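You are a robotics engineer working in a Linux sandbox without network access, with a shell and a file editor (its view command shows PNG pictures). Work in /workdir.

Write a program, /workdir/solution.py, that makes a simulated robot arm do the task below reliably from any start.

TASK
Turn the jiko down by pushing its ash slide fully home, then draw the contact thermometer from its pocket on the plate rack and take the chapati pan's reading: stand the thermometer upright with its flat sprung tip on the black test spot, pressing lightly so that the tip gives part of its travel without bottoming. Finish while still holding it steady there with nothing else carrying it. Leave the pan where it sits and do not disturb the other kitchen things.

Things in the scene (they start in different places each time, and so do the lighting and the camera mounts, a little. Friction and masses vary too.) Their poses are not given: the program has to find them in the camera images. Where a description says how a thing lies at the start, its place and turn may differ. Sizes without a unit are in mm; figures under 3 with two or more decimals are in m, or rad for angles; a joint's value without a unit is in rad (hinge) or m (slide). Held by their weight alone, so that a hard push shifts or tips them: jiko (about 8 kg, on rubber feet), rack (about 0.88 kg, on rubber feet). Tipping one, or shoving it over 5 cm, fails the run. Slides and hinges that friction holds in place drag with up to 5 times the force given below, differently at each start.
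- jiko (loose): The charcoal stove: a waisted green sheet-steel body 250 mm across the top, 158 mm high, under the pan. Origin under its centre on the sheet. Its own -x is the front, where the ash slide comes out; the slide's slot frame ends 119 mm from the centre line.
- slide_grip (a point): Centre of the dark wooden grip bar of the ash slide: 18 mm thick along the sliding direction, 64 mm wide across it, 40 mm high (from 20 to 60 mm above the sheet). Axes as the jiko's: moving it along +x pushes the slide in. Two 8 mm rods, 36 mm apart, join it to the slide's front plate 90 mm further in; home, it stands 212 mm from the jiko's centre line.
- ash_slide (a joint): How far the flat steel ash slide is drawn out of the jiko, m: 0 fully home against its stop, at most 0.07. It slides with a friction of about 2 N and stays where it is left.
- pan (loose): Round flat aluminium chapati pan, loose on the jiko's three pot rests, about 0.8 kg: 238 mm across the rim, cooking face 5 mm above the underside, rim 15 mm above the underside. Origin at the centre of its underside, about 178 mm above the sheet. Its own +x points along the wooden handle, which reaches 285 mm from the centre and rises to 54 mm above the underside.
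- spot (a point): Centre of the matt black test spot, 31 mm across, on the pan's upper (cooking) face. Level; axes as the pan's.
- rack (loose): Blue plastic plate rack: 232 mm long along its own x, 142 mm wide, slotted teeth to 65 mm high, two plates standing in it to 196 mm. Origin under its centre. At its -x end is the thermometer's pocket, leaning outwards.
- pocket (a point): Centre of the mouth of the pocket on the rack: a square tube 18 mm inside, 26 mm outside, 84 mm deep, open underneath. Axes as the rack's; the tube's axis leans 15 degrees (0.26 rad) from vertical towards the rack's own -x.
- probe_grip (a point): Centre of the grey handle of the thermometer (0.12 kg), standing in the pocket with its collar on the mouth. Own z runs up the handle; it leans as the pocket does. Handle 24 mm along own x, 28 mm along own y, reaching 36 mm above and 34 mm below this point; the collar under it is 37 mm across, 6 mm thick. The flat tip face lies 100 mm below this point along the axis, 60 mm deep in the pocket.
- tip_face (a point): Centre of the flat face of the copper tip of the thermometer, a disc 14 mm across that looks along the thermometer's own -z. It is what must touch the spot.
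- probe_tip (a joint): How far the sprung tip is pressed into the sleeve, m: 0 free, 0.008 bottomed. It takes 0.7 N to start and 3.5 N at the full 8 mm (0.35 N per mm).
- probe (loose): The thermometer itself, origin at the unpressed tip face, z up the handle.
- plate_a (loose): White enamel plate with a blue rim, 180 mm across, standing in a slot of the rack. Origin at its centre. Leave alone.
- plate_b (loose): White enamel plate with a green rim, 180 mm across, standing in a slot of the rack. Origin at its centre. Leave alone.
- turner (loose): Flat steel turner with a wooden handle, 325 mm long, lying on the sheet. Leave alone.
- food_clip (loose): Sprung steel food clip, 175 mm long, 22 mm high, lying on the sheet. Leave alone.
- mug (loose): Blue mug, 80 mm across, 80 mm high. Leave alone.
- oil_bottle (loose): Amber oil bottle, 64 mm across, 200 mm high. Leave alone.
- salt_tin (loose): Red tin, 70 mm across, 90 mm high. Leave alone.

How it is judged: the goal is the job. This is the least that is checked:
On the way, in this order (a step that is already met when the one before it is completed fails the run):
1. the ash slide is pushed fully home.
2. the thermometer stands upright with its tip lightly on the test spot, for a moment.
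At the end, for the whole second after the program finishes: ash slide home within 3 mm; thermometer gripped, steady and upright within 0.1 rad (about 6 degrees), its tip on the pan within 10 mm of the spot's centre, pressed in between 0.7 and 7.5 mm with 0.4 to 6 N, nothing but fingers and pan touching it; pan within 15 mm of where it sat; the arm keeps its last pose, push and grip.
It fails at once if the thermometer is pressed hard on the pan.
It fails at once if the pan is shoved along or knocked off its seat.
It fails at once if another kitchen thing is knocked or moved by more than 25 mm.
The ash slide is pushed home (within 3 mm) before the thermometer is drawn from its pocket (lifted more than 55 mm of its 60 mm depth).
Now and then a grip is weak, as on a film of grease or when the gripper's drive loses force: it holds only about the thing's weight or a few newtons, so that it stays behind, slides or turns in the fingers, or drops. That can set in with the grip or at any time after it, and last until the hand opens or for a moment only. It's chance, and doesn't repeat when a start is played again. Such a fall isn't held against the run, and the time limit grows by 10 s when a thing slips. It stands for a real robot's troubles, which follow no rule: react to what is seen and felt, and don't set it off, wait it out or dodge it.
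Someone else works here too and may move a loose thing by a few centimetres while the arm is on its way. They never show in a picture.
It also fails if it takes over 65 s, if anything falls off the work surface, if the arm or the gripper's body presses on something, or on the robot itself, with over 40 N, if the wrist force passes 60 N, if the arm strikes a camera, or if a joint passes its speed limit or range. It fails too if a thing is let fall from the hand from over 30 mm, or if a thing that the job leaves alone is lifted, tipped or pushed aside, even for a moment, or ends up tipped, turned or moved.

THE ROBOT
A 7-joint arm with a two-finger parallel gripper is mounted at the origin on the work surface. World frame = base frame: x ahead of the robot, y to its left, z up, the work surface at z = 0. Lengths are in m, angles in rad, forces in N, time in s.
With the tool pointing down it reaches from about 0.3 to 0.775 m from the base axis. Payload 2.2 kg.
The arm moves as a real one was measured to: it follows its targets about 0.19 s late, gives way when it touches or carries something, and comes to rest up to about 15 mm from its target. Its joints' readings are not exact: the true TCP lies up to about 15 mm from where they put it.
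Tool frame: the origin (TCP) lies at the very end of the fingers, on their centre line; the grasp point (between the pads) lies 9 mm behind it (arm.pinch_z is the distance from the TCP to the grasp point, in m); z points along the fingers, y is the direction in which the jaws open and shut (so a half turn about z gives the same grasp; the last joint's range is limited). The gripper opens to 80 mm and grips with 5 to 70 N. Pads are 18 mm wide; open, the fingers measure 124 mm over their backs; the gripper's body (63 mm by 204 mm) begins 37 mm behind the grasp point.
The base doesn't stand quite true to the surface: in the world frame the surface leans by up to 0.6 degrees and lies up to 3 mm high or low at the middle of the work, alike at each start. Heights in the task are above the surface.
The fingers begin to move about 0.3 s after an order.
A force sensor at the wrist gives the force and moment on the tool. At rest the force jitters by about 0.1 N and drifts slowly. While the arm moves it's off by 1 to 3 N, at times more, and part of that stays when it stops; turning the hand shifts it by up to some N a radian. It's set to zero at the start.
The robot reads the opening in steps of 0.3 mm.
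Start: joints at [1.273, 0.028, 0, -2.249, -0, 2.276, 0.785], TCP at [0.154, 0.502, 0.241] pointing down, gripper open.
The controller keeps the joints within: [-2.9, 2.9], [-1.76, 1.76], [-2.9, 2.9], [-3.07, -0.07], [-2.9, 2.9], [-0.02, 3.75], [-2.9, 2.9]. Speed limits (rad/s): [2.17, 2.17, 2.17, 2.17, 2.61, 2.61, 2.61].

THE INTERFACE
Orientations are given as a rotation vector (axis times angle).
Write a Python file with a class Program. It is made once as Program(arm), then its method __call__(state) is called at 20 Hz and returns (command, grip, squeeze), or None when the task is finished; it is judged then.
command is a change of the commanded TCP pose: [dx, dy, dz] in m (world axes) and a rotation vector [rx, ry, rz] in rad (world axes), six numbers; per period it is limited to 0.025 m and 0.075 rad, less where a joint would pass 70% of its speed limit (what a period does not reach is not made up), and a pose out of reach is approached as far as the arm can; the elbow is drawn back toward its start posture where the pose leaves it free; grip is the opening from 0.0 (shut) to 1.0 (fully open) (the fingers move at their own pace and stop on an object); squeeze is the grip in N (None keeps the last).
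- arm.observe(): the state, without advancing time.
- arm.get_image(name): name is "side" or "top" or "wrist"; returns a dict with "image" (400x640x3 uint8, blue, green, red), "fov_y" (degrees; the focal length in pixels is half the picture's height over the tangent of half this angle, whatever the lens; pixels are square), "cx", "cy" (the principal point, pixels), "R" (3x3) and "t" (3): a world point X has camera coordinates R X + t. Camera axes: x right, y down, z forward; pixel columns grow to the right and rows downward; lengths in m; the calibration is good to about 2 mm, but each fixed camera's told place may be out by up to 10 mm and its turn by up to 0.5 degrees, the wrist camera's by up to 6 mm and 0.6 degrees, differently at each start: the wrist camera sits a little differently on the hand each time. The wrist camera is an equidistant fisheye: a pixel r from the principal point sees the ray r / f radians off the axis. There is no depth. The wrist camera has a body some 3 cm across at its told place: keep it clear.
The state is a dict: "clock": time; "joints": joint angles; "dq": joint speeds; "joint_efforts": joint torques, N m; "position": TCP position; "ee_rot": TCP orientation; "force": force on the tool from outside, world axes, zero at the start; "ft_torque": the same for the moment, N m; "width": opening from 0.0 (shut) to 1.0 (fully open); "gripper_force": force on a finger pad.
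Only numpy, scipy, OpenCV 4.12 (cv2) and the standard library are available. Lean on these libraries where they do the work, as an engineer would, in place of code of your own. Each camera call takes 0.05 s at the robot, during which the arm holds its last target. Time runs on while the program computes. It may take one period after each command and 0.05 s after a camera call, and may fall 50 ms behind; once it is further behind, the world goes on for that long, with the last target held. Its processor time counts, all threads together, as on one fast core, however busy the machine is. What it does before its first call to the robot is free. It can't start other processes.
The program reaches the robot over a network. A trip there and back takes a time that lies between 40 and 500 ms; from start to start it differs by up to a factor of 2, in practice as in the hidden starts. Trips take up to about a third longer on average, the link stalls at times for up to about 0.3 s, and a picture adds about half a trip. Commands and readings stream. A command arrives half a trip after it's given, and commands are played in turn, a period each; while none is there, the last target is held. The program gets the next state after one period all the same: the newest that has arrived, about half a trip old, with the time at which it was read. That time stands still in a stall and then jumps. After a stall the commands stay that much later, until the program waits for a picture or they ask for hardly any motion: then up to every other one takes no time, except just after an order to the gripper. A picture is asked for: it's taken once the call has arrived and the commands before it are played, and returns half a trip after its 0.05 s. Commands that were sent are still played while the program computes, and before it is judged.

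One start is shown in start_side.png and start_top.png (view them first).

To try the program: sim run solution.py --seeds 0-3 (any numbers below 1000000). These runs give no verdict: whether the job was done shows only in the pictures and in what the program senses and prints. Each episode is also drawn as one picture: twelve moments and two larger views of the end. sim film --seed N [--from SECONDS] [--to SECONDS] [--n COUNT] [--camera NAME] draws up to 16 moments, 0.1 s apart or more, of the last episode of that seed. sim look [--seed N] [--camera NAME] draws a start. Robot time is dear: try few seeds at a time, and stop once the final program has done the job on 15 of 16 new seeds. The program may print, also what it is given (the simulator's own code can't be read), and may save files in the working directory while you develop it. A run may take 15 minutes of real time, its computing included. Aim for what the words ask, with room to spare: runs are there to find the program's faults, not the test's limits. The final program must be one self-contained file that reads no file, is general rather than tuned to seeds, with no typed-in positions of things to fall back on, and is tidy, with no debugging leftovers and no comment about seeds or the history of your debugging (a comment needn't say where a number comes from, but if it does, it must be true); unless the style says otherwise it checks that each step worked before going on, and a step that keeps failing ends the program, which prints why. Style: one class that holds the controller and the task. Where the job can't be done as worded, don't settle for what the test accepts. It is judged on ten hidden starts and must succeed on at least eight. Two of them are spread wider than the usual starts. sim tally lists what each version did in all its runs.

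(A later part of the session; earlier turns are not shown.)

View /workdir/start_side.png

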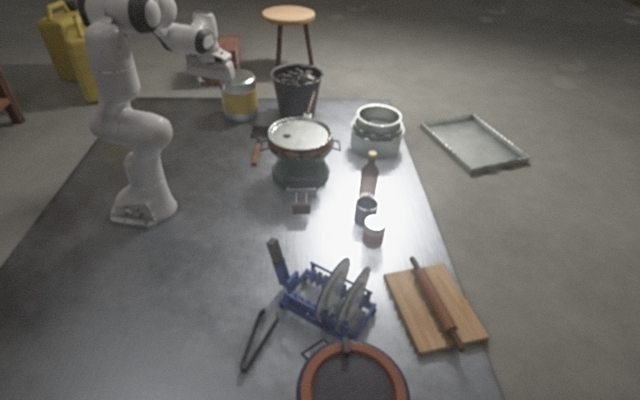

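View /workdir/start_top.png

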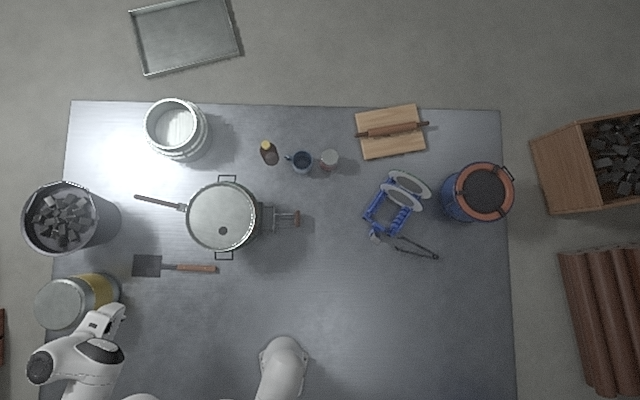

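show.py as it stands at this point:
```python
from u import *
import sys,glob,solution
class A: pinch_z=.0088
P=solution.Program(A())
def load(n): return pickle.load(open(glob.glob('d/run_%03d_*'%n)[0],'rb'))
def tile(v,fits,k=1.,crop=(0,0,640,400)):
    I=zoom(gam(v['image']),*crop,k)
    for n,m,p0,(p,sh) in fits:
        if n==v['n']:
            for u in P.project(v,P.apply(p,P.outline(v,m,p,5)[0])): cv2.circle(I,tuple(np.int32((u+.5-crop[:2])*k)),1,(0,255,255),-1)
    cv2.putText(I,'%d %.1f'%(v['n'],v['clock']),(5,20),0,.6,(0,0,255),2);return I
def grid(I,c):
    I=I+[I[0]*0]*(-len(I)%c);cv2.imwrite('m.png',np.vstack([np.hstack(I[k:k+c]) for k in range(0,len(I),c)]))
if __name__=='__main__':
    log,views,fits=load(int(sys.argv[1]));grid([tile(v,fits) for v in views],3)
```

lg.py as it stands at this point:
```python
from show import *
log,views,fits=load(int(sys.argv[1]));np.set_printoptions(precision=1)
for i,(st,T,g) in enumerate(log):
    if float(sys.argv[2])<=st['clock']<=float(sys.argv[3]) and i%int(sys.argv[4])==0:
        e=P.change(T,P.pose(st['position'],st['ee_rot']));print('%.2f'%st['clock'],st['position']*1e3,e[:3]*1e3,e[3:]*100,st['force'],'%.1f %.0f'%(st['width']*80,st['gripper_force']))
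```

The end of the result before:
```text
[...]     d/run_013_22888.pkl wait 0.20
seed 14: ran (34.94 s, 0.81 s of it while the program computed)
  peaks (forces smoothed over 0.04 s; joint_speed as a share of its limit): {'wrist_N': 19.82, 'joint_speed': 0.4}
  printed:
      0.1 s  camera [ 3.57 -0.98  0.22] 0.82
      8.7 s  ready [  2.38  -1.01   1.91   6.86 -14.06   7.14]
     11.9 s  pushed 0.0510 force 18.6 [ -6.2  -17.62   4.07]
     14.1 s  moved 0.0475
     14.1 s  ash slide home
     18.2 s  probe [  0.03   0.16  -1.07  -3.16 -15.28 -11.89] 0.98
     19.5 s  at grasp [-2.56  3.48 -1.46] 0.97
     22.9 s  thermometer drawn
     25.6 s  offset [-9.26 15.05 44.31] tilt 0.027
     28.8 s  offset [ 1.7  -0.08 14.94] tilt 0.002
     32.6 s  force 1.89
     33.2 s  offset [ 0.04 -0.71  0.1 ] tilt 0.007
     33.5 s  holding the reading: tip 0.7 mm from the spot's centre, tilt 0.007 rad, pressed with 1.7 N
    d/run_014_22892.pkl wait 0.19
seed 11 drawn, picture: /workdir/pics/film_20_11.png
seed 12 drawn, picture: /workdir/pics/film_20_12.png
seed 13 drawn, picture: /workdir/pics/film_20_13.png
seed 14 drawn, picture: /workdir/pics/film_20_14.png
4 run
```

```bash
cd /workdir; python3 show.py 12; python3 lg.py 12 4.7 13 4; python3 lg.py 11 4.9 13 6
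```

View /workdir/m.png

View /workdir/pics/film_16_46.png

```text
4.74 [ 436.7 -166.7  281.4] [-4.3  0.   3.8] [-1.6  0.7 -0.6] [-0.2 -0.3  0.3] 0.5 0
4.94 [ 436.8 -167.1  281.3] [-3.6  0.3 20.9] [-1.6  0.7 -0.8] [-0.2 -0.1 -0. ] 0.5 0
5.13 [ 438.9 -167.8  277.6] [-0.5  0.7 45.9] [-1.8  0.4 -1.1] [ 0.1 -0.5  1.1] 0.5 0
5.35 [ 440.1 -169.2  255.7] [ 1.9  0.8 58.7] [-1.7  0.  -0.8] [-0.3  0.   0.4] 0.5 0
5.54 [ 438.8 -170.1  224.5] [ 1.9  1.3 62. ] [-1.1  0.2 -0.2] [-0.5 -0.2  0.2] 0.5 0
5.74 [ 437.  -171.   189.1] [ 1.1  1.6 55.4] [-0.3  0.4  0.4] [-0.4 -0.4  0.8] 0.5 0
5.93 [ 435.5 -171.6  157.2] [ 0.2  1.7 40.6] [0.5 0.6 0.4] [ 0.3  0.1 -0.3] 0.5 0
6.14 [ 434.6 -172.7  130. ] [-0.6  0.7 15.9] [0.6 1.  0.4] [ 0.4 -0.1 -0.6] 0.5 0
6.34 [ 433.3 -173.   116.2] [-1.9  0.4  2.1] [0.6 1.5 0.4] [ 0.4 -0.2 -0.5] 0.5 0
6.54 [ 433.1 -172.8  114.6] [-2.1  0.6  1. ] [0.6 1.6 0.4] [ 0.2 -0.1  0.4] 0.5 0
6.97 [ 433.  -172.9  114.4] [-0.7  0.2 10.8] [0.7 1.7 0.4] [-0.1 -0.1  0.1] 0.5 0
7.17 [ 433.6 -173.2  113.8] [ 2.7 -0.6 29.3] [0.6 1.7 0.3] [-0.2 -0.2  0.5] 0.5 0
7.38 [ 433.6 -173.5  103.9] [ 5.9 -1.7 42.4] [0.3 1.3 0.4] [ 0.1 -0.   1. ] 0.5 0
7.58 [ 430.3 -171.8   82.8] [ 5.7 -0.6 43. ] [0.3 1.3 0.5] [0.2 0.3 0. ] 0.5 0
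7.78 [ 426.4 -170.2   58.7] [ 4.1  0.5 34.1] [0.5 1.3 0.5] [0.4 1.6 0.6] 0.5 0
7.97 [ 423.  -169.2   39.1] [ 1.2  1.4 18.6] [0.9 0.7 0.5] [2.1 1.5 1.6] 0.5 0
8.18 [ 421.4 -166.6   27.4] [-0.4  4.   6.9] [0.9 0.7 0.6] [0.8 0.5 9.4] 0.5 0
8.38 [ 421.7 -166.8   27.5] [-0.   3.8  7. ] [0.6 0.7 0.8] [-1.4  2.7  5.7] 0.5 0
8.57 [ 421.8 -167.2   27.7] [-0.6  0.1  7.2] [0.4 0.7 0.8] [0.  2.2 3.6] 0.5 0
8.78 [ 422.  -167.3   27.9] [-2.3 -8.8  7.4] [0.2 0.7 1. ] [-0.3  1.2  3.6] 0.5 0
8.97 [ 422.3 -166.8   28.1] [ -4.6 -21.1   7.6] [-0.1  0.8  1.2] [-0.9 -1.2  3.3] 0.5 0
9.18 [ 424.8 -159.9   27.8] [ -5.2 -29.3   7.3] [-0.3  0.5  1.4] [-2.3 -6.4  5. ] 0.5 5
9.38 [ 425.4 -158.    28. ] [ -7.8 -43.4   7.5] [-0.8  0.4  1.3] [-5.  -8.8  6.2] 0.5 5
9.57 [ 428.4 -146.5   27.8] [ -8.  -47.    7.3] [-0.8 -0.   1.8] [-6.6 -8.1 11.4] 0.5 6
9.78 [ 432.1 -130.3   27.9] [ -6.8 -43.6   7.4] [-0.9 -0.2  2. ] [-5.8 -8.1 11.5] 0.5 6
9.97 [ 435.1 -116.8   28. ] [ -5.6 -38.9   7.5] [-0.9 -0.4  1.9] [-4.4 -8.1 10.5] 0.5 6
10.17 [ 435.6 -112.7   28.1] [ -5.8 -38.1   7.6] [-1.2 -0.   1.3] [ -4.4 -15.2   8.3] 0.5 9
10.38 [ 435.4 -112.7   28.2] [ -6.  -38.1   7.7] [-1.3  0.3  1. ] [ -4.2 -18.2   6.7] 0.5 9
10.56 [ 435.3 -112.7   28.2] [ -6.1 -38.1   7.7] [-1.3  0.4  0.8] [ -4.3 -18.4   5.7] 0.5 9
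10.78 [ 435.2 -112.7   28.3] [ -5.8 -36.5   7.8] [-1.4  0.4  0.6] [ -3.9 -18.4   4.2] 0.5 9
10.97 [ 435.2 -112.8   28.3] [-0.4 -9.7  7.8] [-1.4  0.5  0.4] [ -3.9 -18.5   4.7] 0.5 9
11.18 [ 435.  -113.4   28.3] [ 3.6 10.   7.8] [-1.5  0.5  0.2] [-3.1 -7.7  4.6] 0.5 6
11.28 [ 434.9 -114.1   28.3] [3.4 9.3 6.9] [-1.5  0.5  0.1] [-1.6 -0.9  5.1] 0.5 2
11.57 [ 435.6 -117.3   29. ] [  4.2   6.1 -10.3] [-1.4 -0.2  0. ] [-0.1  2.6  5.3] 0.5 0
11.78 [ 435.7 -117.9   29.1] [  4.3   5.5 -40.4] [-1.3 -0.3  0. ] [-0.3  2.7  4.9] 0.5 0
11.97 [ 435.9 -119.7   30.1] [  4.5   3.6 -67.8] [-1.2 -0.3  0.1] [-0.3 -0.1 -0.5] 0.5 0
12.18 [ 439.2 -124.8   43.8] [  7.8  -1.4 -66.7] [-1.5 -0.6  0.2] [-0.4  0.1 -1. ] 0.5 0
12.38 [ 442.6 -128.    74.9] [ 11.2  -4.6 -35.6] [-2.2 -0.7  0. ] [ 0.2  0.9 -0.3] 0.5 0
12.57 [ 442.5 -127.4  101.4] [11.1 -4.  -9.1] [-2.1 -1.4  0.1] [-0.1 -0.3  1.1] 0.5 0
5.17 [ 652.  -173.9  277.1] [ 1.4  3.  22.8] [ 0.5 -2.   0.4] [ 0.1 -0.3  0.3] 0.5 0
5.47 [ 649.9 -174.8  263.1] [ 0.5  5.7 56.6] [ 1.  -0.   1.1] [ 0.5 -0.3  0.8] 0.5 0
5.78 [ 648.7 -179.3  214.6] [ 0.5  5.1 59.2] [0.9 0.8 1.3] [ 0.5 -0.1  0.3] 0.5 0
6.08 [ 646.9 -183.2  163.1] [-0.4  3.9 42.6] [0.8 1.1 1.1] [ 0.   0.3 -0.3] 0.5 0
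6.38 [ 645.6 -186.3  124.7] [-1.6  1.2  9.4] [0.6 1.4 0.7] [-0.2 -0.7 -0.7] 0.5 0
6.67 [ 645.3 -186.6  116.2] [-1.9  0.9  0.9] [0.6 1.4 0.6] [-0.3  0.2 -0.3] 0.5 0
7.38 [ 645.3 -186.6  115.1] [-2.8 -0.3 17.4] [0.7 1.8 0.6] [-0.2  0.1  0. ] 0.5 0
7.67 [ 646.7 -185.5  106.7] [-2.9 -1.5 42.8] [0.9 1.8 0.5] [ 0.1 -0.3  0.5] 0.5 0
7.97 [ 646.4 -182.8   70.6] [-4.3 -0.3 28.9] [0.8 1.7 0.6] [-0.1 -0.5  0.5] 0.5 0
8.28 [ 644.1 -180.7   44.3] [-6.6  1.8  3.3] [0.6 1.7 0.6] [-0.8  0.2 -0. ] 0.5 0
8.57 [ 645.7 -181.1   43.6] [-5.1 -0.7  2.6] [0.5 1.4 0.6] [-0.1  0.1  0.1] 0.5 0
8.87 [ 646.5 -180.    43.6] [ -5.3 -13.4   2.6] [0.5 1.3 0.6] [-0.3 -0.3  0.2] 0.5 0
9.17 [ 648.3 -171.6   42.4] [ -4.9 -27.    1.4] [0.7 1.  0.6] [-1.9 -2.3  0.6] 0.5 1
9.47 [ 651.9 -156.3   42. ] [ -2.7 -35.6   0.9] [0.4 0.5 0.8] [-4.4 -2.9  3.2] 0.5 2
9.77 [ 656.6 -134.4   42.2] [  0.6 -33.7   1.1] [ 0.4 -0.4  0.9] [-4.1 -3.1  2.2] 0.5 2
10.07 [ 656.6 -130.5   42.6] [ -0.  -39.6   1.5] [-0.6 -0.2  0.6] [ -3.4 -12.8   0. ] 0.5 5
10.37 [ 656.4 -130.3   42.8] [ -0.2 -39.7   1.7] [-1.  -0.2  0.3] [ -2.7 -15.1  -1.1] 0.5 6
10.68 [ 656.4 -130.3   42.8] [ -0.2 -39.7   1.8] [-1.1 -0.2  0.2] [ -2.7 -14.8  -1.5] 0.5 6
10.97 [ 656.4 -130.4   42.8] [ 1.9 -6.6  1.8] [-1.1 -0.2  0.2] [ -2.7 -14.2  -1.7] 0.5 5
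11.27 [ 655.9 -132.9   42.9] [2.6 9.  1.9] [-1.2 -0.2 -0.1] [-0.1  0.3  0.3] 0.5 0
11.57 [ 653.7 -143.1   42.8] [  0.4  -1.3 -17. ] [-1.1 -0.  -1.2] [-0.1 -0.2  0.2] 0.5 0
11.88 [ 657.2 -143.4   51.2] [  3.9  -1.5 -54.1] [-1.  -1.2 -0.9] [ 0.5  0.  -0.8] 0.5 0
12.18 [ 662.5 -144.5   96.6] [  9.1  -2.6 -34.4] [-1.  -2.  -0.9] [ 0.3 -0.2  0. ] 0.5 0
12.47 [ 663.1 -143.8  130.4] [ 9.8 -1.9 -0.7] [-0.7 -2.4 -1. ] [0.3 0.1 0.8] 0.5 0
12.94 [ 660.  -142.4  128.5] [  6.7  -0.6 -12.5] [-0.5 -1.8 -0.9] [ 0.  -0.2 -0. ] 0.5 0
```

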